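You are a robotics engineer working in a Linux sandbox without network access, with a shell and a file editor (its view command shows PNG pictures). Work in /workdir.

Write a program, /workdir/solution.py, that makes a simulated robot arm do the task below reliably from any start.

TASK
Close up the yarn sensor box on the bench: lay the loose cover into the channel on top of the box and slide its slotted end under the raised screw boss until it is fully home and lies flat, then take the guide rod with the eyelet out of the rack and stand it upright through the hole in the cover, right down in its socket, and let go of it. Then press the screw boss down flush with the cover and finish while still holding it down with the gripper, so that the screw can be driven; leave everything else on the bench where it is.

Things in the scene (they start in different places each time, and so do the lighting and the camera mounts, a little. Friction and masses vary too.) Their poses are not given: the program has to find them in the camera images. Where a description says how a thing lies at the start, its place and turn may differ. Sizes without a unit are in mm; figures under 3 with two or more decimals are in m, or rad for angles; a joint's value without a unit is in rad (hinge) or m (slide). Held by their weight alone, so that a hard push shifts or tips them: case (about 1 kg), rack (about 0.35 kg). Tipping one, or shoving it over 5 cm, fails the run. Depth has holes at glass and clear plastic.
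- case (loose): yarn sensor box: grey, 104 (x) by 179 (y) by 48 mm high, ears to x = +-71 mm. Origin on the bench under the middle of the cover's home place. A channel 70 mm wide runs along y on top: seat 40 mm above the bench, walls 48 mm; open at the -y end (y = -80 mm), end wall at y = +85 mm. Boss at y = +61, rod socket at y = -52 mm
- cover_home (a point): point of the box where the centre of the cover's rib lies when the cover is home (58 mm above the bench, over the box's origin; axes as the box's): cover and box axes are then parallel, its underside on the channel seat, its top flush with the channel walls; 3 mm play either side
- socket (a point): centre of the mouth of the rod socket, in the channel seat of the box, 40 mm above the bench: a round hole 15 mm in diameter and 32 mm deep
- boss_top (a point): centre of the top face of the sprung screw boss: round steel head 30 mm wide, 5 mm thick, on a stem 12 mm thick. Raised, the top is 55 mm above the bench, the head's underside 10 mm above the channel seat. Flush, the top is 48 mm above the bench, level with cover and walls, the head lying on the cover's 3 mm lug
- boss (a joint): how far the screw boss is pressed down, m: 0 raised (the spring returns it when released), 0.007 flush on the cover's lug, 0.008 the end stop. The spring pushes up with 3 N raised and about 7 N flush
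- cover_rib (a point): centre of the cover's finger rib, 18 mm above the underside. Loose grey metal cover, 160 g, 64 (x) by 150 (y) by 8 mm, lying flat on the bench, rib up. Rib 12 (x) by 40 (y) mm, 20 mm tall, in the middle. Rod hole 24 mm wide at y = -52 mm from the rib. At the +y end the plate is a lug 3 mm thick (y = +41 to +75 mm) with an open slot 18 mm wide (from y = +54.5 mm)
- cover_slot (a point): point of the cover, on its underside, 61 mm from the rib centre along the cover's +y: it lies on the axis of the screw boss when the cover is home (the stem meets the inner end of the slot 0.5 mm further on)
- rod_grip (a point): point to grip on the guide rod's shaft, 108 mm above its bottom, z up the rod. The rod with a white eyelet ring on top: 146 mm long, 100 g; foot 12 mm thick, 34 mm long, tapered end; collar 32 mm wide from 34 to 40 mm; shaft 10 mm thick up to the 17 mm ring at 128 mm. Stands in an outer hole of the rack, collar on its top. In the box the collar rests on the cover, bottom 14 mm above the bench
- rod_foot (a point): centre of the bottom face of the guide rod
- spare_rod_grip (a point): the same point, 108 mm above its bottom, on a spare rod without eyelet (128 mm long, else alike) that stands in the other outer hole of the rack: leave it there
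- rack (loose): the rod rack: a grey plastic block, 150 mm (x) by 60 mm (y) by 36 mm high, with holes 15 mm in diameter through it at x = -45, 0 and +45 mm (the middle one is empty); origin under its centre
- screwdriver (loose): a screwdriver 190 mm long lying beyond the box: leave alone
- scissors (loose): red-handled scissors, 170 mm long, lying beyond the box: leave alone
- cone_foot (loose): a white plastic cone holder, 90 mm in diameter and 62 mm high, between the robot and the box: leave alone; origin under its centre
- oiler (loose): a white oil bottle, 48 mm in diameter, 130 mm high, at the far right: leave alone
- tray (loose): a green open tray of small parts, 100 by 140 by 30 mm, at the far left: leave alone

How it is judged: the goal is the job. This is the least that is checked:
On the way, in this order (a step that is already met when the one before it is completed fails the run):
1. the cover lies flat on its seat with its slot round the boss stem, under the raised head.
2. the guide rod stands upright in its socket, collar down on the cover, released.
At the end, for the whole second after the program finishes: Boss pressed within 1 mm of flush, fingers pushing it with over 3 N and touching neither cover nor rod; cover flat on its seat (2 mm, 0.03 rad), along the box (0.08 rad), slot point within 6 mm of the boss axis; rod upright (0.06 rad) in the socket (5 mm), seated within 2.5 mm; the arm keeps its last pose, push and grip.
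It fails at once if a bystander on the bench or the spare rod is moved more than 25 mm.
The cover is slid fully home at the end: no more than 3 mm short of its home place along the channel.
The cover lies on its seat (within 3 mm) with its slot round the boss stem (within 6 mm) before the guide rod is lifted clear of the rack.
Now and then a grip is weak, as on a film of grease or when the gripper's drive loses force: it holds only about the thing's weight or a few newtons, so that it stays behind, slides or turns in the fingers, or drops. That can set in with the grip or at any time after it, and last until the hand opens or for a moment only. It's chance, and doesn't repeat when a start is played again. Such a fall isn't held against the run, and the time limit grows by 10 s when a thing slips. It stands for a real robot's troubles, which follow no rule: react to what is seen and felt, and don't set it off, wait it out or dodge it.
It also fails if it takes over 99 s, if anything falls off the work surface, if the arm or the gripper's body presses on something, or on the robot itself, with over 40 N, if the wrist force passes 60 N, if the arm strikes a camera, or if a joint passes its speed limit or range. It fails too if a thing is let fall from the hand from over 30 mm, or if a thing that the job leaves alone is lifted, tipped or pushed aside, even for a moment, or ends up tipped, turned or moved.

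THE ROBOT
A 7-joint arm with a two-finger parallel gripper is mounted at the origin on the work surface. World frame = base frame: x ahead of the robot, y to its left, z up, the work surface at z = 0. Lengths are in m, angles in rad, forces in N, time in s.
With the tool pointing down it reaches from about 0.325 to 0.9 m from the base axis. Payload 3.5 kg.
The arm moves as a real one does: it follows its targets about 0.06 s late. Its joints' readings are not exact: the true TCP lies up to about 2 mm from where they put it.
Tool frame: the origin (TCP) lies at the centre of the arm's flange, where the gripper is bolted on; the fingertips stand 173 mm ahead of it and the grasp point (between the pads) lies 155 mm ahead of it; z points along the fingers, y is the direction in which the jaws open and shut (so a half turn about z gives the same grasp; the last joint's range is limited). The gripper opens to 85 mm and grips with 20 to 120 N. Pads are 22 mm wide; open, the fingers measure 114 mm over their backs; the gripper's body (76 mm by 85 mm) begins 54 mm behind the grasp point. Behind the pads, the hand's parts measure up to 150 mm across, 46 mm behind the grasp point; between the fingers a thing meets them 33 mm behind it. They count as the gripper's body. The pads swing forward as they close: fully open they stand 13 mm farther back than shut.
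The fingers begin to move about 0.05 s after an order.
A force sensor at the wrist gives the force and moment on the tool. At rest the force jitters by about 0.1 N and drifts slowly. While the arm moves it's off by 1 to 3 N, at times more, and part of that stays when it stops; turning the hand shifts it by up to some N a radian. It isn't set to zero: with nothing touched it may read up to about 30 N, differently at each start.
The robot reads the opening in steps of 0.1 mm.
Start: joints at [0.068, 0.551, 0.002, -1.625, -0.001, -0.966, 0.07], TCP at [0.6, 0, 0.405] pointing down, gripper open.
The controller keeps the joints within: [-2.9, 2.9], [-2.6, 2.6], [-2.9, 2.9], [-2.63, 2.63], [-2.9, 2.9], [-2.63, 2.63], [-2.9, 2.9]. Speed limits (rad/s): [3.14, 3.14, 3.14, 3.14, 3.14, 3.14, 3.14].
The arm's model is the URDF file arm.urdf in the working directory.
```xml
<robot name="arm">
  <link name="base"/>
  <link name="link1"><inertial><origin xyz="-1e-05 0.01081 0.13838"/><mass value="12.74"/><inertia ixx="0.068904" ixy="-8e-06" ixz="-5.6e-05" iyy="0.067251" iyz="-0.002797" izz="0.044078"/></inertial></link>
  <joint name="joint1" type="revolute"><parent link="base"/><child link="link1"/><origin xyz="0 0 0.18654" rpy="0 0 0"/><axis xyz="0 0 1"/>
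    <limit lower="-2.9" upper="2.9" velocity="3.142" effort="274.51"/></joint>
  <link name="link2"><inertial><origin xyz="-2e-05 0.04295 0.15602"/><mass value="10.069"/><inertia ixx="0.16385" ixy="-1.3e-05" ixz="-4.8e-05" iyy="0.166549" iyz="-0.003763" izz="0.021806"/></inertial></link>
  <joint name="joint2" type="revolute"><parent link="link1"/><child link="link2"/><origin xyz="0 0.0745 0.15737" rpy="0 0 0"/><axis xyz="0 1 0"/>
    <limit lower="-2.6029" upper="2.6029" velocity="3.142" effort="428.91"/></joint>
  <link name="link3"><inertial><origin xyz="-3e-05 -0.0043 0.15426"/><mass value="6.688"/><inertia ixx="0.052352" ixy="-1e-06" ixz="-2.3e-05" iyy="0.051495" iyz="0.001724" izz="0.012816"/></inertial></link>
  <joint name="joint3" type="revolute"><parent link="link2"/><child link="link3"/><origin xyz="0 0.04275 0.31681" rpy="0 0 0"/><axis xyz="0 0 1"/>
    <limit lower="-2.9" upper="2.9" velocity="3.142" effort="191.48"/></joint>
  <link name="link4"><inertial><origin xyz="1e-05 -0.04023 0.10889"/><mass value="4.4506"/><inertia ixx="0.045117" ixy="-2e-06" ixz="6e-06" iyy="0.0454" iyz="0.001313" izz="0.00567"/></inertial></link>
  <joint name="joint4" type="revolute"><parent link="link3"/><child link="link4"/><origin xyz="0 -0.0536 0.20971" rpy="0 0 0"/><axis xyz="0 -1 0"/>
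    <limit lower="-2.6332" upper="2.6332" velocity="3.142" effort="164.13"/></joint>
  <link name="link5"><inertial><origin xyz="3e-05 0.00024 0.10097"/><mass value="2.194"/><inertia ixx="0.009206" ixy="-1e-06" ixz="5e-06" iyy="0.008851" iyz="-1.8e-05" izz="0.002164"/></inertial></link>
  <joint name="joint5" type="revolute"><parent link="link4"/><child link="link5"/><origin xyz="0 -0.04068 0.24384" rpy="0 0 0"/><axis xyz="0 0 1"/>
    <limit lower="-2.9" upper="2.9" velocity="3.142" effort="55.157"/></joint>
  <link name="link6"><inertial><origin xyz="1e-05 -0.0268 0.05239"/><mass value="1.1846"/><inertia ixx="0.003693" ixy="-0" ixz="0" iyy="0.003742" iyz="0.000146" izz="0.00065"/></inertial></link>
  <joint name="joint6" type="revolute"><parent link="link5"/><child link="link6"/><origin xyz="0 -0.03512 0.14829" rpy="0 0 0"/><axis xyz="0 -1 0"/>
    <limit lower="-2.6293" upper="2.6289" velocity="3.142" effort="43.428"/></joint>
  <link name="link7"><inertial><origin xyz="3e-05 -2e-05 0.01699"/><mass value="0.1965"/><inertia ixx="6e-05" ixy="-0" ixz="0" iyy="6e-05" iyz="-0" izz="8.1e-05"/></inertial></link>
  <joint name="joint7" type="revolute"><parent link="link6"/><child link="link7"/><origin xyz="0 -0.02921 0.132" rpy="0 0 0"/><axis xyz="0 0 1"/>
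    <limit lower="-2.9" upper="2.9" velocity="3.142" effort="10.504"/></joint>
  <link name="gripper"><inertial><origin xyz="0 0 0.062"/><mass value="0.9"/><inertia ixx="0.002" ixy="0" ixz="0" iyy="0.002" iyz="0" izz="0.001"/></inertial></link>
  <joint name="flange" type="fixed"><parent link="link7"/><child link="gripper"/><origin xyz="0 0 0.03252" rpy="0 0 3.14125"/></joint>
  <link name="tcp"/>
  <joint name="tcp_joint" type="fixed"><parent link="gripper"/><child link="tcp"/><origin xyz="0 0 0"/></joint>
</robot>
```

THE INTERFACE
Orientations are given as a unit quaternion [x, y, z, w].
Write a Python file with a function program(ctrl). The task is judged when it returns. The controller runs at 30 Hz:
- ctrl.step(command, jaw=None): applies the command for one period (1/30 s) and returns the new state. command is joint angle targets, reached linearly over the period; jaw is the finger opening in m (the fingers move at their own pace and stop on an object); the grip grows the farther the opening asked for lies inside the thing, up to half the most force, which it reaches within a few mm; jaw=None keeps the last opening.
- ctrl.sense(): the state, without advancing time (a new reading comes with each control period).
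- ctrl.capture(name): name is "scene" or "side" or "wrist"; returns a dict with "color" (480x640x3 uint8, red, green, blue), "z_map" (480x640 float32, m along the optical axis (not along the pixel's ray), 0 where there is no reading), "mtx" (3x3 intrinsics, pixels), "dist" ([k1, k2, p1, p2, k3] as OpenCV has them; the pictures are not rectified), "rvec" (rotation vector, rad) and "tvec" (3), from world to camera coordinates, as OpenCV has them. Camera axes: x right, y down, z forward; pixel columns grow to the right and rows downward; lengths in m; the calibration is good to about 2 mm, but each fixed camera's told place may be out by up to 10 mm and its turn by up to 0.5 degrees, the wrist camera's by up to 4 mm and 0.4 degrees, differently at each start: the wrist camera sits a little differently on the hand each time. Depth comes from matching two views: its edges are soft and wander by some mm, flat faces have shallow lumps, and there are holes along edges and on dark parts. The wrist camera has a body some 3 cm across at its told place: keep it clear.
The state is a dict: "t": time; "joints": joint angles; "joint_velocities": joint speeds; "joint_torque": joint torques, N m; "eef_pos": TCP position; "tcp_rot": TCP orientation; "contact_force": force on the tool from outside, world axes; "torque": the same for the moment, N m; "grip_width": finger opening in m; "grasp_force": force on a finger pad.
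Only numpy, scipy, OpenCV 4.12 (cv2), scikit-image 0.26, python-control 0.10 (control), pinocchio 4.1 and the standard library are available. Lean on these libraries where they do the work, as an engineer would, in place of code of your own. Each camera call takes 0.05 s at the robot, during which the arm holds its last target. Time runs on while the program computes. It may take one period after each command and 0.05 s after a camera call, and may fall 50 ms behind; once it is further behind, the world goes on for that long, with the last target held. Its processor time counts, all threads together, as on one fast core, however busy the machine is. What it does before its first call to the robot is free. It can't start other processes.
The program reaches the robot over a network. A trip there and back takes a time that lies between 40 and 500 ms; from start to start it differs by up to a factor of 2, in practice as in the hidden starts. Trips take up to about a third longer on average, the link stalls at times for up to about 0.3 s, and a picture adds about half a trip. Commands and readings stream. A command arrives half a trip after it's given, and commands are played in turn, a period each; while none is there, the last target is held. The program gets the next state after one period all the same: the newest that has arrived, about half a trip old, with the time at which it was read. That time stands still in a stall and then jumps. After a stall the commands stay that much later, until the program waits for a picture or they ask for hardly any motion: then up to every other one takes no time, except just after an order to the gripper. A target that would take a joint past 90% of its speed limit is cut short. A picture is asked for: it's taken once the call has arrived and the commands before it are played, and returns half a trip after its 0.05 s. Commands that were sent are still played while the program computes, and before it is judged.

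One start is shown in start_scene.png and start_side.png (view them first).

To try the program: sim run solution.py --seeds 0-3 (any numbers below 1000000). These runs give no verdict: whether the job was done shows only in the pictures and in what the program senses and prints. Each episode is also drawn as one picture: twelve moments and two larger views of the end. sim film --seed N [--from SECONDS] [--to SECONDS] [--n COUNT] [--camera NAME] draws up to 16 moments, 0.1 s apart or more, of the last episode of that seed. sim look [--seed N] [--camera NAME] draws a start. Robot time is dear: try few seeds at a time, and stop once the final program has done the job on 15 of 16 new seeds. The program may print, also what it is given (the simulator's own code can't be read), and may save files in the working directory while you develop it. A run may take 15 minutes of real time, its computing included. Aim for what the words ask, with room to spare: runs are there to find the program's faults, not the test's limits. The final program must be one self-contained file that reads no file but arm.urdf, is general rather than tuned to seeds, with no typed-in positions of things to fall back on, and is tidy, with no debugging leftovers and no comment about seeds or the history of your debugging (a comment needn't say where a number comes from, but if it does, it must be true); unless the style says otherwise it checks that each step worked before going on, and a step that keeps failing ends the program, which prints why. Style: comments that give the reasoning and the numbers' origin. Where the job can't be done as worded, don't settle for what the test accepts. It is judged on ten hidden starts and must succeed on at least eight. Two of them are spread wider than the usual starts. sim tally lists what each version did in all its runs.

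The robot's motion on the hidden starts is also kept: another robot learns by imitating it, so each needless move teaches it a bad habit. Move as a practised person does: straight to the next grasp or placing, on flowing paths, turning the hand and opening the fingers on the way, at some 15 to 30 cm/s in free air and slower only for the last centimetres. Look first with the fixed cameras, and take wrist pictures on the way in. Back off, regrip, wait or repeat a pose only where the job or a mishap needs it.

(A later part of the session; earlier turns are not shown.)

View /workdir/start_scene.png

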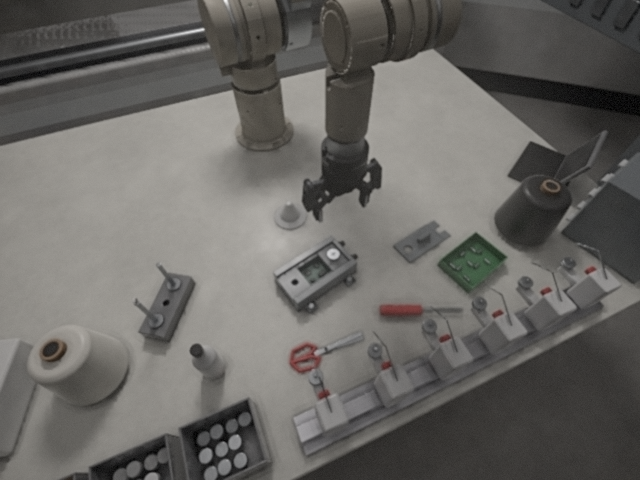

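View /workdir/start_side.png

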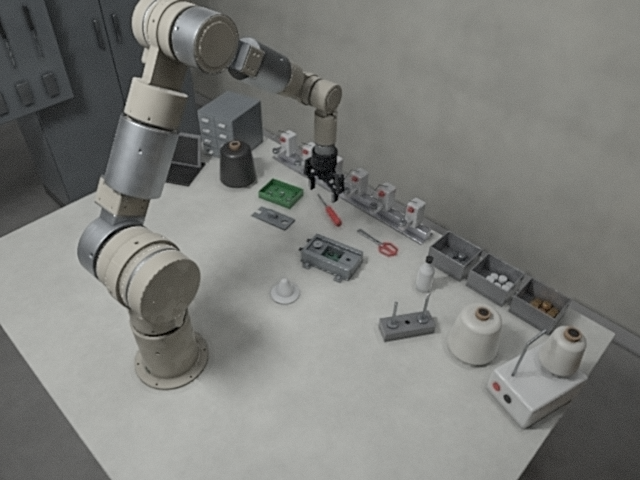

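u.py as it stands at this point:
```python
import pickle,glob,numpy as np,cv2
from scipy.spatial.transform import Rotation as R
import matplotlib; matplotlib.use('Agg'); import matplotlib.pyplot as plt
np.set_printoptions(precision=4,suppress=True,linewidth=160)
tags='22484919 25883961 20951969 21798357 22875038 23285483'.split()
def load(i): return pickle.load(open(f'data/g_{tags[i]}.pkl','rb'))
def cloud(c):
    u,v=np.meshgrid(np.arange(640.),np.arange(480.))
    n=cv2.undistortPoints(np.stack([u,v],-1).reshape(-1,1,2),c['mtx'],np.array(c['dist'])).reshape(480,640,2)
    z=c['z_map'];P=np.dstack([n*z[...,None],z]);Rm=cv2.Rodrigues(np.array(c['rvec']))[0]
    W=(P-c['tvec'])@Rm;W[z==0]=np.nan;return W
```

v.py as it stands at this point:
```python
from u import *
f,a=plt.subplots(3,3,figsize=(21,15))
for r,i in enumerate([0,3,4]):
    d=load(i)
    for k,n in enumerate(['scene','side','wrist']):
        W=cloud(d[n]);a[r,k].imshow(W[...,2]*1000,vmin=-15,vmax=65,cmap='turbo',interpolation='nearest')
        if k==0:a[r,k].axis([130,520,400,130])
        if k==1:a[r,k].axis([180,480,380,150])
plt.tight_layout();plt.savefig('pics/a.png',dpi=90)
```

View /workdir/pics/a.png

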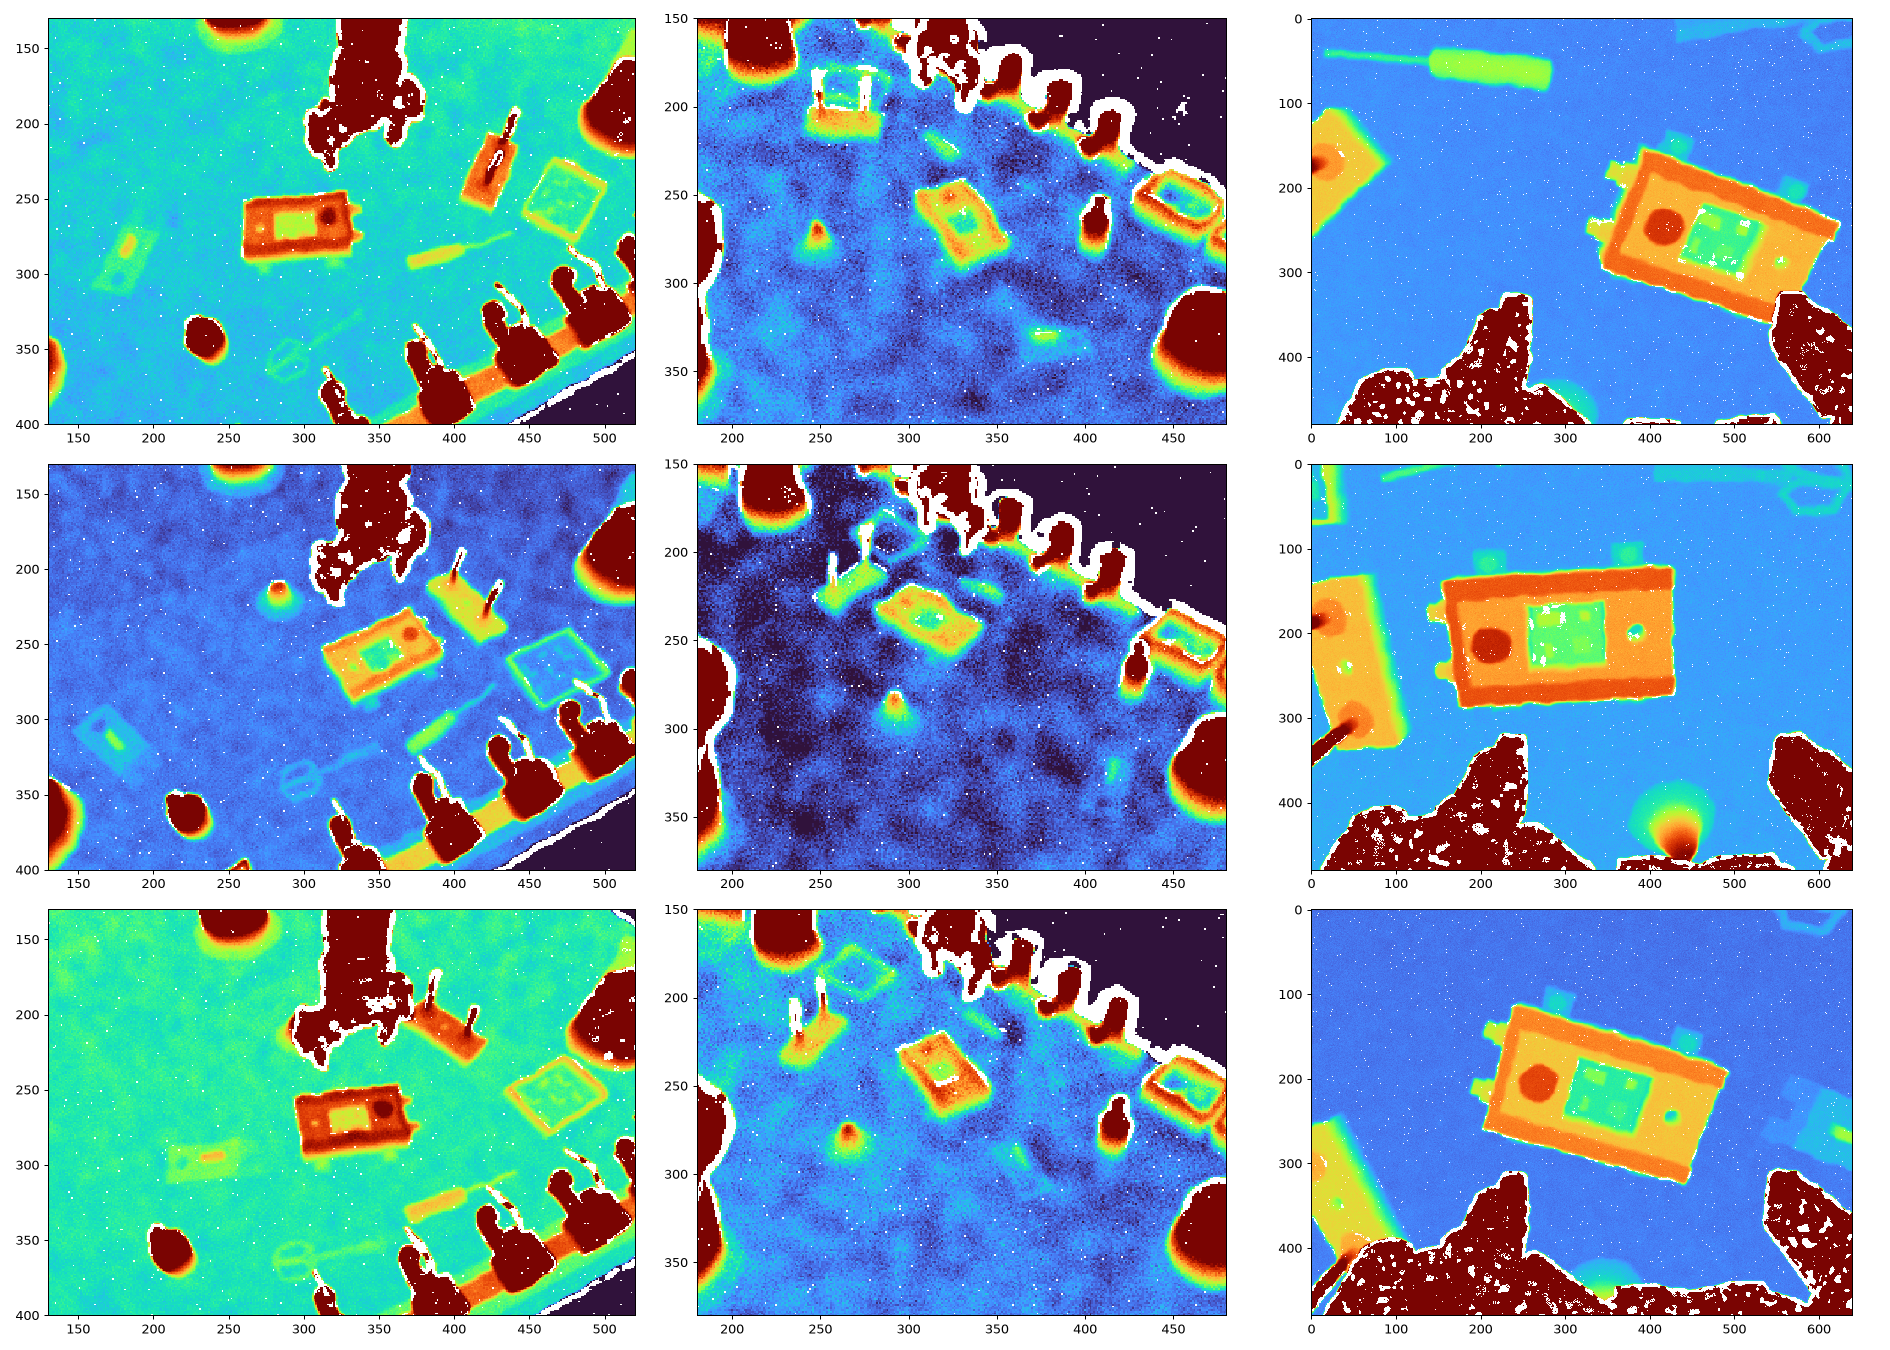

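```bash
cd /workdir; cat > v.py <<'E'
from u import *
f,a=plt.subplots(2,3,figsize=(21,13))
d=load(3);c=d['wrist']
g=(c['color']/255.)**.5
a[0,0].imshow(g);a[0,0].axis([160,300,440,300])
a[0,1].imshow(g);a[0,1].axis([510,640,440,300])
a[0,2].imshow(c['color']);a[0,2].axis([120,450,320,70])
a[1,0].imshow(d['scene']['color']);a[1,0].axis([370,450,260,180])
a[1,1].imshow(load(0)['scene']['color']);a[1,1].axis([380,470,270,180])
a[1,2].imshow(load(1)['wrist']['color']);a[1,2].axis([190,510,380,110])
plt.tight_layout();plt.savefig('pics/a.png',dpi=90)
for i in range(6):
  for n in ['scene','side','wrist']:
    W=cloud(load(i)[n])[::4,::4].reshape(-1,3);W=W[np.isfinite(W[:,0])]
    W=W[(W[:,0]>.2)&(W[:,0]<.85)&(abs(W[:,1])<.5)&(abs(W[:,2])<.04)]
    A=np.c_[W[:,0]-.6,W[:,1],np.ones(len(W))];k=abs(W[:,2]-np.median(W[:,2]))<.01
    for _ in range(6):
        p=np.linalg.lstsq(A[k],W[k,2],rcond=None)[0];r=W[:,2]-A@p;s=1.48*np.median(abs(r[k]));k=abs(r)<2.5*s
    print(i,n,p*1000,s*1000)
E
python3 v.py
```

View /workdir/pics/a.png

```text
0 scene [-5.8502  6.0285  8.3154] 1.9191493333699736
0 side [-2.0978  4.8956 -3.5533] 3.9447277389054163
0 wrist [-3.374   4.3781 -0.9242] 0.7860349863983533
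1 scene [ 1.9847  5.039  -0.2838] 1.7915492336832952
1 side [ -2.4396   1.4903 -13.5842] 3.8793756712357084
1 wrist [-4.1689  0.3037 -0.706 ] 0.7773570016309256
2 scene [ 1.4344  8.6416 -2.4165] 1.8318664821881767
2 side [7.4491 6.908  8.2183] 4.363881966548339
2 wrist [-2.355  -4.3542 -1.4287] 0.7788110641452703
3 scene [ 3.0598 -2.778  -3.4379] 1.823228496551874
3 side [ 3.0239 -6.5379 -8.7463] 3.7865103088451053
3 wrist [-4.3125  1.8191  1.7573] 0.7971482163999719
4 scene [-4.0056  1.3095 12.7384] 1.8301277128990168
4 side [-1.6608  6.7227 -0.4443] 3.949596437755621
4 wrist [-4.3702  0.2488 -3.2143] 0.781088150518354
5 scene [-2.5024 -3.2463  3.1532] 1.8537003106435348
5 side [5.0571 5.7771 7.2408] 3.9685994987083593
5 wrist [-2.116  -1.8949 -4.3764] 0.7763178580374965
```

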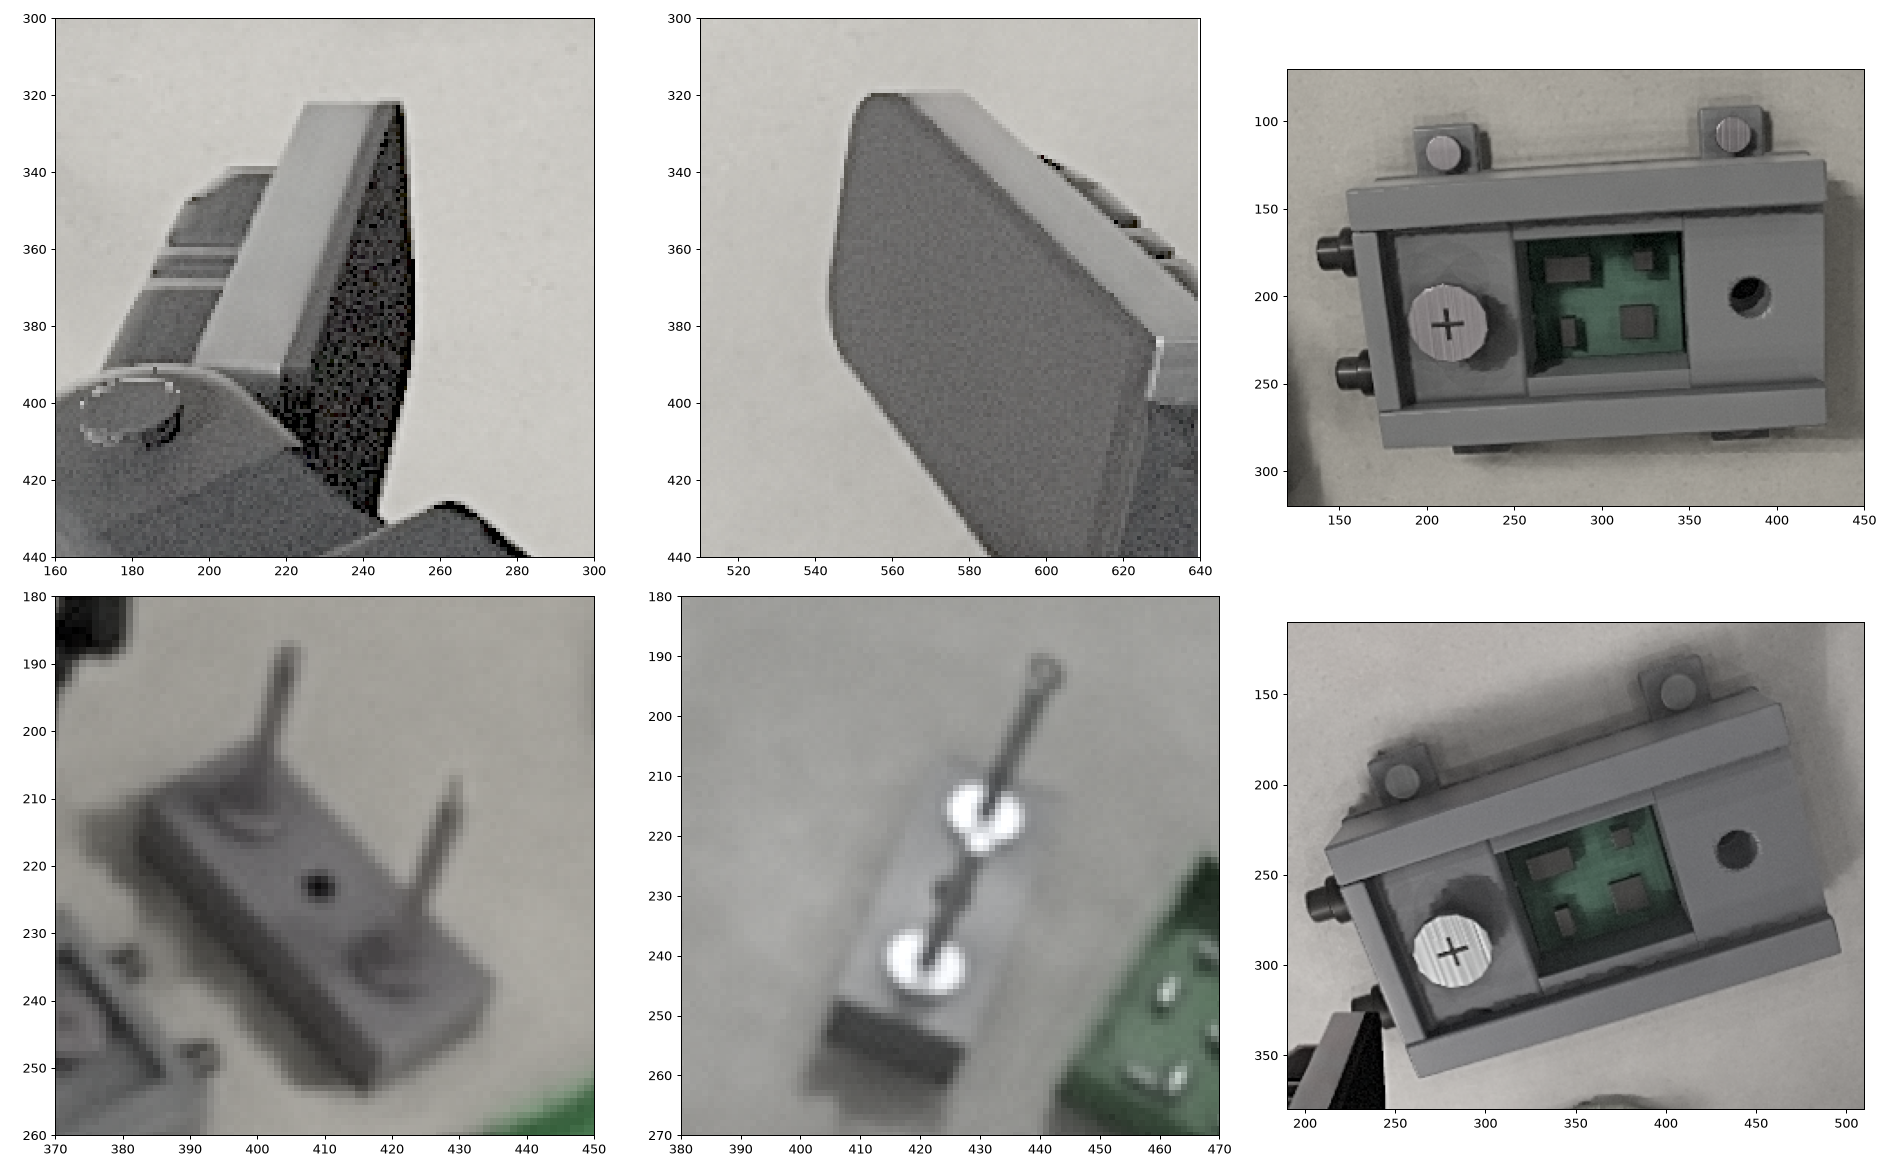

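```bash
cd /workdir; mkdir -p src; cat > src/a_base.py <<'E'
import os

import cv2
import numpy as np
import pinocchio as pin
from scipy import ndimage
from scipy.spatial.transform import Rotation

cv2.setNumThreads(1)      # the processor time of all threads is charged, so more gain nothing

MM = 1e-3
DT = 1 / 30


class Failure(Exception):
    """A step that cannot be completed; the message says why."""


# ------------------------------------------------------------------------------------ frames

def frame(position=(0, 0, 0), rotvec=(0, 0, 0)):
    T = np.eye(4)
    T[:3, :3] = pin.exp3(np.asarray(rotvec, float))
    T[:3, 3] = position
    return T


def apply(T, points):
    return np.asarray(points, float) @ T[:3, :3].T + T[:3, 3]


def yaw_of(T):
    return np.arctan2(T[1, 0], T[0, 0])


def tilt_of(T):
    return np.arccos(np.clip(T[2, 2], -1, 1))


def wrap(angle):
    return (angle + np.pi) % (2 * np.pi) - np.pi


inv, norm = np.linalg.inv, np.linalg.norm

E
cat > src/b_view.py <<'E'

# ---------------------------------------------------------------------------------- pictures

class View:
    """One picture, with the pose of its camera (camera to world) open to correction."""
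    _rays = {}

    def __init__(self, shot):
        self.color, self.depth = shot["color"], shot["z_map"]
        self.mtx, self.dist = np.asarray(shot["mtx"], float), np.asarray(shot["dist"], float)
        self.pose = inv(frame(np.ravel(shot["tvec"]), np.ravel(shot["rvec"])))
        self.grey = cv2.GaussianBlur(cv2.cvtColor(self.color, cv2.COLOR_RGB2GRAY).astype(np.float32), (0, 0), 0.8)

    def cloud(self, stride=1):
        """World points of the pixels that have a depth reading, and their colours."""
        key = (self.mtx.tobytes(), stride)
        depth = self.depth[::stride, ::stride]
        if key not in View._rays:
            pixels = np.stack(np.indices(depth.shape, float)[::-1], -1).reshape(-1, 1, 2) * stride
            xy = cv2.undistortPoints(pixels, self.mtx, self.dist).reshape(*depth.shape, 2)
            View._rays[key] = np.dstack([xy, np.ones(depth.shape)])
        read = depth > 0
        return apply(self.pose, View._rays[key][read] * depth[read, None]), self.color[::stride, ::stride][read]

    def project(self, points):
        """Pixels and depths of world points. Those far outside the picture are kept outside:
        the distortion polynomial would fold them back in."""
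        local = apply(inv(self.pose), points)
        rays = np.clip(local / np.maximum(local[:, 2:], MM), -1.2, 1.2)
        rays[:, 2] = 1
        return cv2.projectPoints(rays, np.zeros(3), np.zeros(3), self.mtx, self.dist)[0][:, 0], local[:, 2]

    def bench_plane(self):
        """Slopes along x and y of the bench as this camera sees it, and its height under the camera."""
        p = self.cloud(4)[0]
        p = p[(abs(p[:, 2]) < 0.035) & np.all((p[:, :2] > AREA_LOW) & (p[:, :2] < AREA_HIGH), 1)]
        A = np.c_[p[:, :2] - self.pose[:2, 3], np.ones(len(p))]
        keep = abs(p[:, 2] - np.median(p[:, 2])) < 0.005
        for _ in range(5):
            plane = np.linalg.lstsq(A[keep], p[keep, 2], rcond=None)[0]
            miss = abs(p[:, 2] - A @ plane)
            keep = miss < 4 * np.median(miss[keep])
        return plane

    def level(self):
        """Correct the camera's tilt and height so that the bench lies at z = 0."""
        slope_x, slope_y, height = self.bench_plane()
        self.pose[:3, :3] = pin.exp3(np.array([-slope_y, slope_x, 0])) @ self.pose[:3, :3]
        self.pose[2, 3] -= height
        return self


# ------------------------------------------------------------------ rough finding, from depth
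# Each part is a height profile over its own x and y (mm, from the task's description),
# with a margin of bare bench around it.

AREA_LOW, AREA_HIGH = np.array([0.15, -0.65]), np.array([0.92, 0.65])    # the bench within reach


def box_profile(x, y):
    h = np.where((abs(x) < 52) & (y > -80) & (y < 99), 48., 0.)
    h[(abs(x) < 35) & (y > -80) & (y < 85)] = 40
    h[(abs(x) < 27) & (abs(y) < 30)] = 18        # the open well with the circuit board, as pictured
    h[np.hypot(x, y - 61) < 15] = 55
    return h, (abs(x) < 64) & (y > -92) & (y < 108)


def cover_profile(x, y):
    h = np.where((abs(x) < 32) & (abs(y) < 75), np.where(y > 41, 3., 8.), 0.)
    h[(np.hypot(x, y + 52) < 12) | ((abs(x) < 9) & (y > 54.5))] = 0
    h[(abs(x) < 6) & (abs(y) < 20)] = 28
    return h, (abs(x) < 44) & (abs(y) < 87)


def rack_profile(x, y):
    h = np.where((abs(x) < 75) & (abs(y) < 30), 36., 0.)
    h[np.hypot(abs(x) - 45, y) < 16] = 42
    return h, (abs(x) < 87) & (abs(y) < 42) & (np.hypot(abs(x) - 45, y) > 10)


class HeightMap:
    """The scene from above: mean height (mm) per cell, and whether the cell was seen."""

    def __init__(self, points, cell, low=AREA_LOW, high=AREA_HIGH):
        self.cell, self.low = cell, np.asarray(low)
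        shape = tuple(np.round((np.asarray(high) - low) / cell).astype(int))
        index = np.round((points[:, :2] - low) / cell).astype(int)
        inside = np.all((index >= 0) & (index < shape), 1)
        flat = np.ravel_multi_index(index[inside].T, shape)
        # Heights are capped just above the tallest profile, so that rods do not swamp a match.
        total, count = (cv2.GaussianBlur(np.bincount(flat, w, shape[0] * shape[1]).reshape(shape).astype(np.float32),
                                         (3, 3), 0.5) for w in (np.minimum(points[inside, 2] / MM, 80), None))
        self.seen = (count > 0.05).astype(np.float32)
        self.height = self.seen * total / np.maximum(count, 0.05)

    def fill_from(self, other):
        self.height = np.where(self.seen > 0, self.height, other.height)
        self.seen = np.maximum(self.seen, other.seen)

    def match(self, profile, yaws, floor=0.0):
        """Best pose of a profile standing at height `floor`, and its squared error as a share
        of the error against nothing at all: near 0 for the part, 1 for bare bench."""
        half = int(0.125 / self.cell)
        u, v = np.mgrid[-half:half + 1, -half:half + 1] * self.cell / MM
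        height = self.seen * np.maximum(self.height - np.float32(floor / MM), -3)
        size = [cv2.getOptimalDFTSize(n + half) for n in height.shape]
        spectra = [fft.rfft2(a, size) for a in (height ** 2, height, self.seen)]
        best = (np.inf, None)
        for yaw in yaws:
            c, s = np.cos(yaw), np.sin(yaw)
            h, mask = profile(-c * u - s * v, s * u - c * v)     # mirrored: the product of spectra convolves
            m0, m1, m2 = (fft.rfft2((mask * h ** n).astype(np.float32), size) for n in range(3))
            # Sum of (height - h)^2 over the seen cells; an unseen cell counts as half wrong.
            error = fft.irfft2(spectra[0] * m0 - 2 * spectra[1] * m1 + 0.5 * spectra[2] * m2, size)
            error = error[half:half + height.shape[0], half:half + height.shape[1]] / (mask * h ** 2).sum() + 0.5
            at = np.unravel_index(np.argmin(error), error.shape)
            if error[at] < best[0]:
                best = (error[at], frame([*(self.low + np.array(at) * self.cell), floor], [0, 0, yaw]))
        return best[1], best[0]

E
sed -i 's/from scipy import ndimage/from scipy import fft, ndimage/' src/a_base.py
cat > v.py <<'E'
from u import *
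import time
exec(open('src/a_base.py').read()+open('src/b_view.py').read())
f,a=plt.subplots(3,2,figsize=(21,18));a=a.ravel()
for i in range(6):
    d=load(i);t=time.process_time()
    ms=[]
    for n in ['scene','side']:
        p=View(d[n]).level().cloud()[0];ms.append(HeightMap(p[p[:,2]<.17],.005))
    ms[0].fill_from(ms[1]);print('t',time.process_time()-t)
    a[i].imshow(ms[0].height,cmap='turbo',vmin=-5,vmax=60)
    for m in ms:
      for pr,n in [(box_profile,360),(cover_profile,360),(rack_profile,180)]:
        t=time.process_time();T,e=m.match(pr,np.radians(np.arange(0,n,12)));print(i,pr.__name__,T[:2,3],round(np.degrees(yaw_of(T))),round(e,3),round(time.process_time()-t,3))
        a[i].plot(*((T[:2,3]-m.low)/m.cell)[::-1],'w+')
plt.tight_layout();plt.savefig('pics/a.png',dpi=70)
E
python3 v.py
```

View /workdir/pics/a.png

```text
t 0.4550286539999999
0 box_profile [ 0.545 -0.1  ] -24 0.14 0.094
0 cover_profile [ 0.46 -0.36] 48 0.219 0.082
0 rack_profile [0.59 0.27] 132 0.189 0.061
0 box_profile [ 0.55 -0.1 ] -24 0.148 0.07
0 cover_profile [0.38  0.605] -156 0.392 0.022
0 rack_profile [0.59  0.265] 132 0.26 0.013
t 0.21410083400000035
1 box_profile [ 0.555 -0.01 ] 24 0.149 0.078
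1 cover_profile [ 0.59  -0.255] -156 0.168 0.079
1 rack_profile [0.515 0.35 ] 24 0.306 0.036
1 box_profile [ 0.565 -0.005] 12 0.188 0.08
1 cover_profile [ 0.6  -0.25] -144 0.287 0.051
1 rack_profile [0.525 0.355] 24 0.189 0.011
t 0.21768106599999992
2 box_profile [ 0.515 -0.09 ] -12 0.149 0.093
2 cover_profile [ 0.59  -0.265] 156 0.134 0.091
2 rack_profile [0.42 0.35] 156 0.232 0.045
2 box_profile [ 0.525 -0.09 ] -24 0.165 0.099
2 cover_profile [ 0.595 -0.26 ] 144 0.302 0.023
2 rack_profile [0.435 0.35 ] 156 0.238 0.012
t 0.300957473
3 box_profile [0.59  0.035] 0 0.143 0.093
3 cover_profile [ 0.545 -0.4  ] -60 0.139 0.082
3 rack_profile [0.56 0.23] 12 0.224 0.059
3 box_profile [0.6   0.045] 0 0.155 0.054
3 cover_profile [ 0.555 -0.4  ] 120 0.367 0.021
3 rack_profile [0.575 0.24 ] 12 0.193 0.013
t 0.23629421999999956
4 box_profile [0.575 0.   ] -12 0.142 0.091
4 cover_profile [ 0.54 -0.22] -24 0.173 0.094
4 rack_profile [ 0.55  -0.045] 168 0.316 0.046
4 box_profile [ 0.575 -0.005] -24 0.175 0.08
4 cover_profile [ 0.535 -0.225] -24 0.387 0.029
4 rack_profile [0.48 0.26] 24 0.231 0.011
t 0.22758606699999984
5 box_profile [0.63  0.025] -12 0.146 0.08
5 cover_profile [0.44  0.395] 84 0.187 0.081
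5 rack_profile [ 0.405 -0.21 ] 0 0.224 0.047
5 box_profile [0.625 0.025] -12 0.124 0.087
5 cover_profile [0.435 0.4  ] -96 0.331 0.045
5 rack_profile [ 0.395 -0.205] 0 0.236 0.013
```

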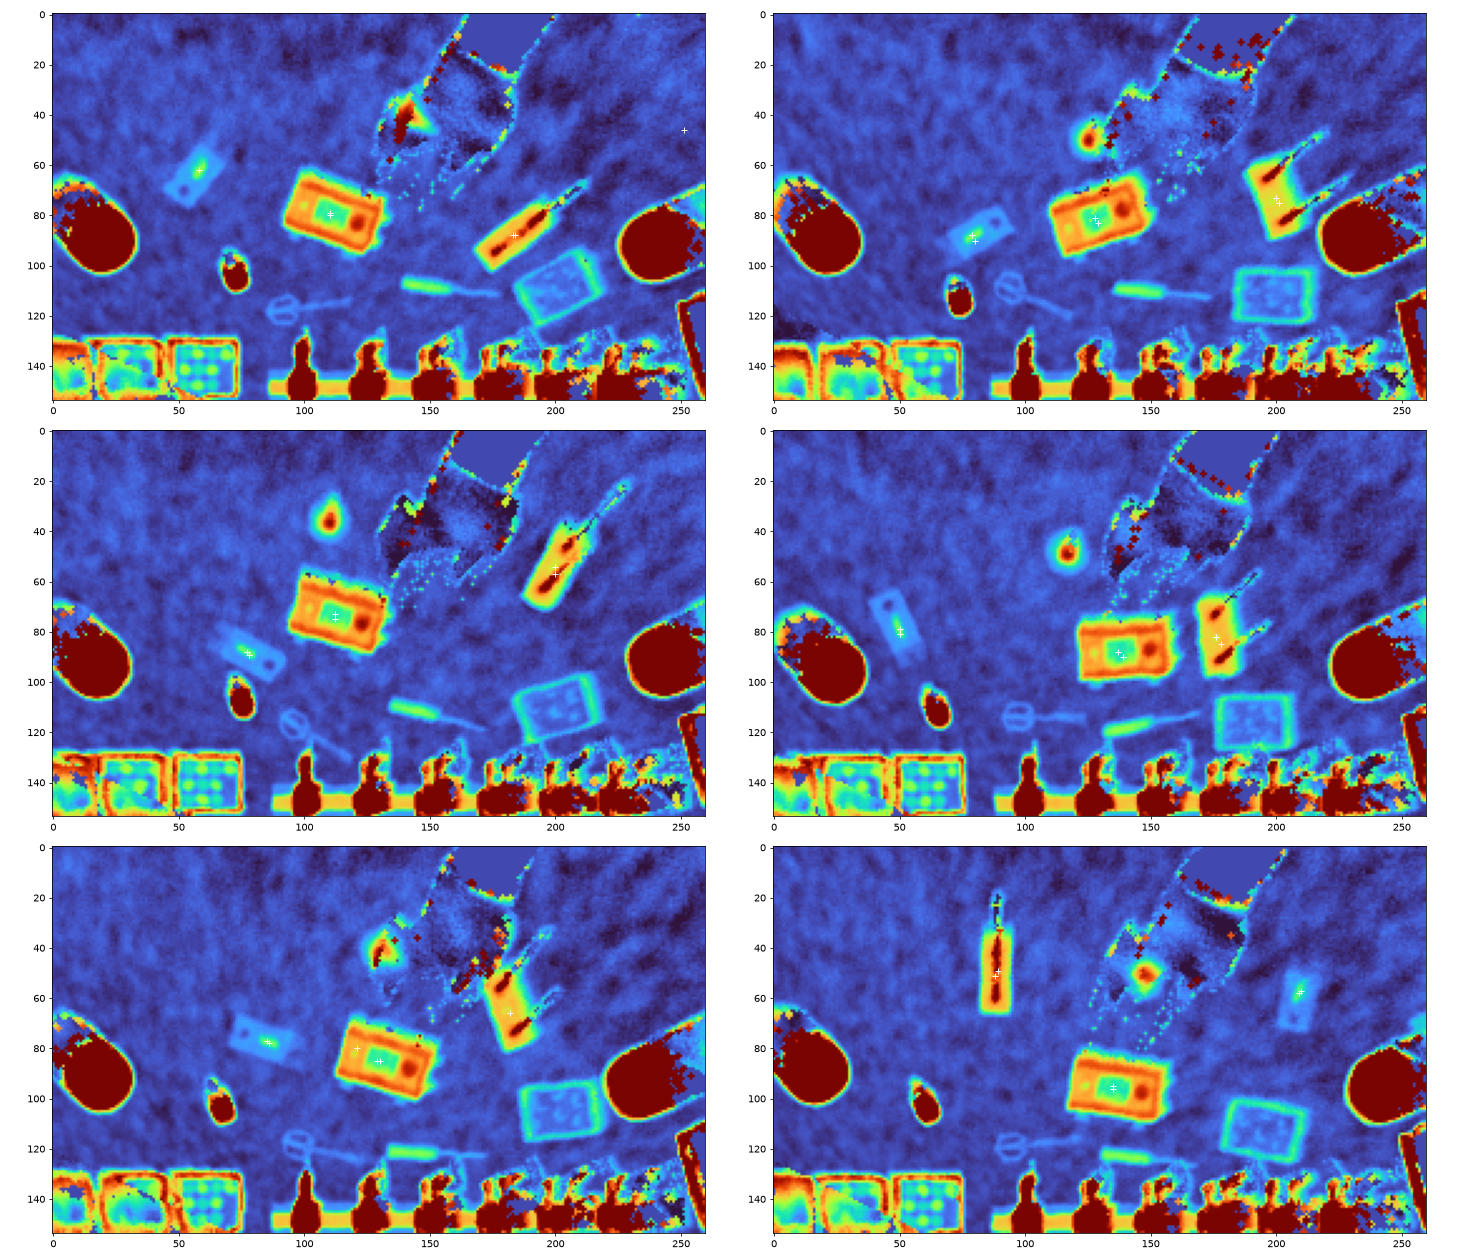

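```bash
cd /workdir; python3 - <<'E'
s=open('src/b_view.py').read()
s=s.replace('''    def cloud(self, stride=1):
        """World points of the pixels that have a depth reading, and their colours."""''','''    def cloud(self, stride=1, solid=True):
        """World points of the pixels that have a depth reading. With `solid`, without those on
        soft depth edges (steeper than about 75 degrees to the camera): they hang in mid-air."""''')
s=s.replace('''        return apply(self.pose, View._rays[key][read] * depth[read, None]), self.color[::stride, ::stride][read]''','''        if solid:
            step = cv2.morphologyEx(self.depth, cv2.MORPH_GRADIENT, np.ones((3, 3), np.uint8))[::stride, ::stride]
            read &= step < 2 * MM + 8 * depth / self.mtx[0, 0]
        return apply(self.pose, View._rays[key][read] * depth[read, None])''').replace('self.cloud(4)[0]','self.cloud(4)')
s=s.replace('''    def match(''','''    def erase(self, profile, T):
        """Take a part that has been found out of the map, so that no other is matched to it."""
        xy = np.moveaxis(np.indices(self.height.shape), 0, -1) * self.cell + self.low
        local = (xy - T[:2, 3]) @ T[:2, :2] / MM
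        self.height[profile(local[..., 0], local[..., 1])[1]] = 0

    def match(''')
open('src/b_view.py','w').write(s)
E
cat > src/d_arm.py <<'E'

# ------------------------------------------------------------------------------------- the arm
# A hand pose is [x, y, z, yaw, pitch, roll]: the grasp point between the pads, the turn about
# the vertical, and the lean about the jaw axis and across it. All angles 0 is the start's attitude.

GRASP_DEPTH = 0.155                          # flange to grasp point
TIP = 0.018                                  # grasp point to fingertips
DOWN = np.diag([1., -1., -1.])
FAST, NEAR, TOUCH = 0.28, 0.06, 0.012        # m/s: free air, last centimetres, where contact may come
ACCELERATION = 0.8                           # m/s^2
PER_RAD = np.array([1, 1, 1, 0.15, 0.25, 0.25])      # path length per unit of each pose coordinate
# The joints give under gravity like springs (8 mm at the hand). Stiffness in N m/rad, fitted
# to the targets and readings of the resting arm.
STIFFNESS = np.array([np.inf, 7200., 4000., 3400., 1200., 1200., np.inf])


def hand_frame(pose):
    """The flange's frame for a hand pose."""
    T = np.eye(4)
    T[:3, :3] = pin.rpy.rpyToMatrix(pose[5], pose[4], pose[3]) @ DOWN
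    T[:3, 3] = pose[:3] - GRASP_DEPTH * T[:3, 2]
    return T


def hand_pose(T, near_yaw):
    """Inverse of hand_frame, with the yaw taken within a half turn of `near_yaw`."""
    roll, pitch, yaw = pin.rpy.matrixToRpy(T[:3, :3] @ DOWN)
    return np.r_[T[:3, 3] + GRASP_DEPTH * T[:3, 2], near_yaw + wrap(yaw - near_yaw), pitch, roll]


def upright(point, yaw):
    return np.r_[point, yaw, 0., 0.]


def raised(pose, by):
    return pose + [0, 0, by, 0, 0, 0]


def at_height(pose, z):
    return raised(pose, z - pose[2])


def plan(start, legs):
    """Hand poses, one per period, along legs of (pose, speed, radius of the rounded corner at its end)."""
    corners = np.array([start] + [leg[0] for leg in legs]) * PER_RAD
    lengths = np.maximum(norm(np.diff(corners, axis=0), axis=1), 1e-9)
    points, limits = [corners[0]], [0.]
    for i, (_, speed, radius) in enumerate(legs):
        corner = enter = leave = corners[i + 1]
        if i + 1 < len(legs):
            enter = corner + (corners[i] - corner) * min(radius, norm(corner - points[-1])) / lengths[i]
            shared = radius + legs[i + 1][2]
            leave = corner + (corners[i + 2] - corner) * radius / max(lengths[i + 1], shared)
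        n = int(np.ceil(norm(enter - points[-1]) / (0.4 * MM)))
        points.extend(np.linspace(points[-1], enter, 2 * n + 1)[1:])
        limits.extend([speed] * 2 * n)
        length = norm(corner - enter) + norm(leave - corner)
        u = np.linspace(0, 1, int(np.ceil(length / (0.4 * MM))) + 1)[1:, None]
        points.extend((1 - u) ** 2 * enter + 2 * u * (1 - u) * corner + u ** 2 * leave)
        if len(u):
            limits.extend([min(max(speed, legs[i + 1][1]), np.sqrt(ACCELERATION * length))] * len(u))
    if len(points) < 3:
        return corners[-1:] / PER_RAD
    points = np.array(points)
    s = np.r_[0, np.cumsum(norm(np.diff(points, axis=0), axis=1))]
    # Fastest speeds that keep to the limits, from rest to rest: v^2 changes by at most 2 a ds.
    v2, gain = np.r_[limits[:-1], 0] ** 2, 2 * ACCELERATION * s
    v2 = np.minimum(np.minimum.accumulate(v2 - gain) + gain, np.minimum.accumulate((v2 + gain)[::-1])[::-1] - gain)
    v = np.sqrt(np.maximum(v2, 1e-8))
    t = np.r_[0, np.cumsum(2 * np.diff(s) / (v[1:] + v[:-1]))]
    ticks = np.arange(0, t[-1] + 2 * DT, DT)
    path = np.column_stack([np.interp(ticks, t, column) for column in points.T])
    return ndimage.uniform_filter1d(path, 3, axis=0, mode="nearest") / PER_RAD       # softens the jerk


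class Arm:
    def __init__(self, ctrl):
        here = os.path.dirname(os.path.abspath(globals().get("__file__", "arm.urdf")))
        self.model = pin.buildModelFromUrdf("arm.urdf" if os.path.exists("arm.urdf") else os.path.join(here, "arm.urdf"))
        self.data, self.tcp = self.model.createData(), self.model.getFrameId("tcp")
        self.ctrl = ctrl
        self.state = ctrl.sense()
        self.joints = np.array(self.state["joints"])
        self.pose = hand_pose(self.flange(), 0.)       # the pose last commanded

    def flange(self):
        """The flange's frame as last read."""
        return frame(self.state["eef_pos"], Rotation.from_quat(self.state["tcp_rot"]).as_rotvec())

    def solve(self, pose, q):
        """Joints for a hand pose, by Newton steps from q; None if it is out of reach.
        The third joint is left as it is: the other six suffice, and the elbow stays up."""
        goal, q, free = hand_frame(pose), q.copy(), [0, 1, 3, 4, 5, 6]
        for _ in range(60):
            J = pin.computeFrameJacobian(self.model, self.data, q, self.tcp, pin.LOCAL_WORLD_ALIGNED)[:, free]
            now = pin.updateFramePlacement(self.model, self.data, self.tcp)
            error = np.r_[goal[:3, 3] - now.translation, pin.log3(goal[:3, :3] @ now.rotation.T)]
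            if norm(error) < 1e-6:
                return q if np.all(abs(q) < self.model.upperPositionLimit - 0.04) else None
            step = np.linalg.solve(J.T @ J + 1e-7 * np.eye(6), J.T @ error)
            q[free] += step * min(1, 0.3 / abs(step).max())
        return None

    def step(self, pose, jaw=None):
        q = self.solve(pose, self.joints)
        if q is None:
            raise Failure(f"the hand pose {np.round(pose, 3)} is out of reach")
        self.joints, self.pose = q, np.array(pose)
        sag = pin.computeGeneralizedGravity(self.model, self.data, q) / STIFFNESS
        self.state = self.ctrl.step(q + sag, jaw)

    def move(self, *legs, jaw=None, stop=None):
        """Follow the legs without halting between them. False if `stop()` cut the move short."""
        for pose in plan(self.pose, legs):
            self.step(pose, jaw(pose) if callable(jaw) else jaw)
            if stop and stop():
                return False
        return True

    def hold(self, seconds, jaw=None):
        for _ in range(round(seconds / DT)):
            self.step(self.pose, jaw)

E
cat > src/z_log.py <<'E'

import pickle as _pk
class _Rec:
    def __init__(s,c): s.c=c; s.log=[]; s.shots=[]
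    def step(s,q,jaw=None):
        r=s.c.step(q,jaw); s.log.append((np.array(q),jaw,r)); return r
    def sense(s): return s.c.sense()
    def capture(s,n):
        r=s.c.capture(n); s.shots.append((n,r,s.c.sense(),len(s.log))); return r
_prog=program
def program(ctrl):
    r=_Rec(ctrl)
    try: _prog(r)
    finally:
        tag='%08d'%(abs([x for x in r.shots if x[0]=='scene'][0][1]['tvec'][0])*1e8%1e8); print('tag',tag)
        _pk.dump((r.log,r.shots),open('/workdir/data/%s_%s.pkl'%(globals().get('PFX','r'),tag),'wb'))
E
cat > src/x_collect.py <<'E'
PFX='c'
def program(ctrl):
    arm=Arm(ctrl)
    ms=[]
    for n in ['scene','side']:
        p=View(ctrl.capture(n)).level().cloud();ms.append(HeightMap(p[p[:,2]<.17],.005))
    m=ms[0];m.fill_from(ms[1]);ctrl.capture('wrist');P=[]
    for pr,n in [(box_profile,360),(rack_profile,180),(cover_profile,360)]:
        T,e=m.match(pr,np.radians(np.arange(0,n,10)));m.erase(pr,T);P.append(T);print(T[:2,3],yaw_of(T),e)
    box,rack,cover=P
    def look(p,yaw,jaw=None):
        arm.move((upright(p,yaw),FAST,0),jaw=jaw);ctrl.capture('wrist');arm.hold(.6)
    for y in [0,-1.57,1.57]: look(box[:3,3]+[0,0,.17],y)
    y=wrap(2*(yaw_of(cover)+np.pi/2))/2
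    look(cover[:3,3]+[0,0,.17],y);look(cover[:3,3]+[0,0,.10],y,.04);look(cover[:3,3]+[0,0,.22],y)
    y=wrap(2*(yaw_of(rack)+np.pi/2))/2
    look(rack[:3,3]+[-.03*np.cos(y),-.03*np.sin(y),.22],y)
    look(rack[:3,3]+[-.05*np.cos(y),-.05*np.sin(y),.19],y,0.)
E
cat src/{a_base,b_view,d_arm,x_collect,z_log}.py > collect.py; sim run collect.py --seeds 2-5
```

```text
seed 2: ran (20.07 s, 0.23 s of it while the program computed)
  peaks (forces smoothed over 0.04 s; joint_speed as a share of its limit): {'wrist_N': 1.42, 'joint_speed': 0.59}
  printed:
    [ 0.52 -0.09] -0.3490658503988658 0.10955615440035471
    [0.43  0.345] 2.6179938779914944 0.10485286681340539
    [ 0.59  -0.265] 2.6179938779914944 0.11892913355627022
    tag 20951969
seed 3: ran (20.63 s, 0.24 s of it while the program computed)
  peaks (forces smoothed over 0.04 s; joint_speed as a share of its limit): {'wrist_N': 3.32, 'joint_speed': 0.59}
  printed:
    [0.59  0.035] 0.0 0.08910526561333665
    [0.56 0.23] 0.17453292519943295 0.12128353201038977
    [ 0.545 -0.4  ] -1.0471975511965976 0.138371933404409
    tag 21798357
seed 4: ran (18.66 s, 0.23 s of it while the program computed)
  peaks (forces smoothed over 0.04 s; joint_speed as a share of its limit): {'wrist_N': 1.43, 'joint_speed': 0.59}
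  printed:
    [0.575 0.   ] -0.3490658503988658 0.09915951978497006
    [0.475 0.25 ] 0.3490658503988659 0.10836805276796546
    [ 0.54 -0.22] -0.3490658503988658 0.14634521919236898
    tag 22875038
seed 5: ran (20.22 s, 0.22 s of it while the program computed)
  peaks (forces smoothed over 0.04 s; joint_speed as a share of its limit): {'wrist_N': 6.32, 'joint_speed': 0.59}
  printed:
    [0.63 0.02] -0.174532925199433 0.11197201060945272
    [ 0.405 -0.205] 0.0 0.16102756892230574
    [0.44  0.395] 1.3962634015954636 0.1646086402439974
    tag 23285483
seed 2 drawn, picture: /workdir/pics/film_10_2.png
seed 3 drawn, picture: /workdir/pics/film_10_3.png
seed 4 drawn, picture: /workdir/pics/film_10_4.png
seed 5 drawn, picture: /workdir/pics/film_10_5.png
4 run
```

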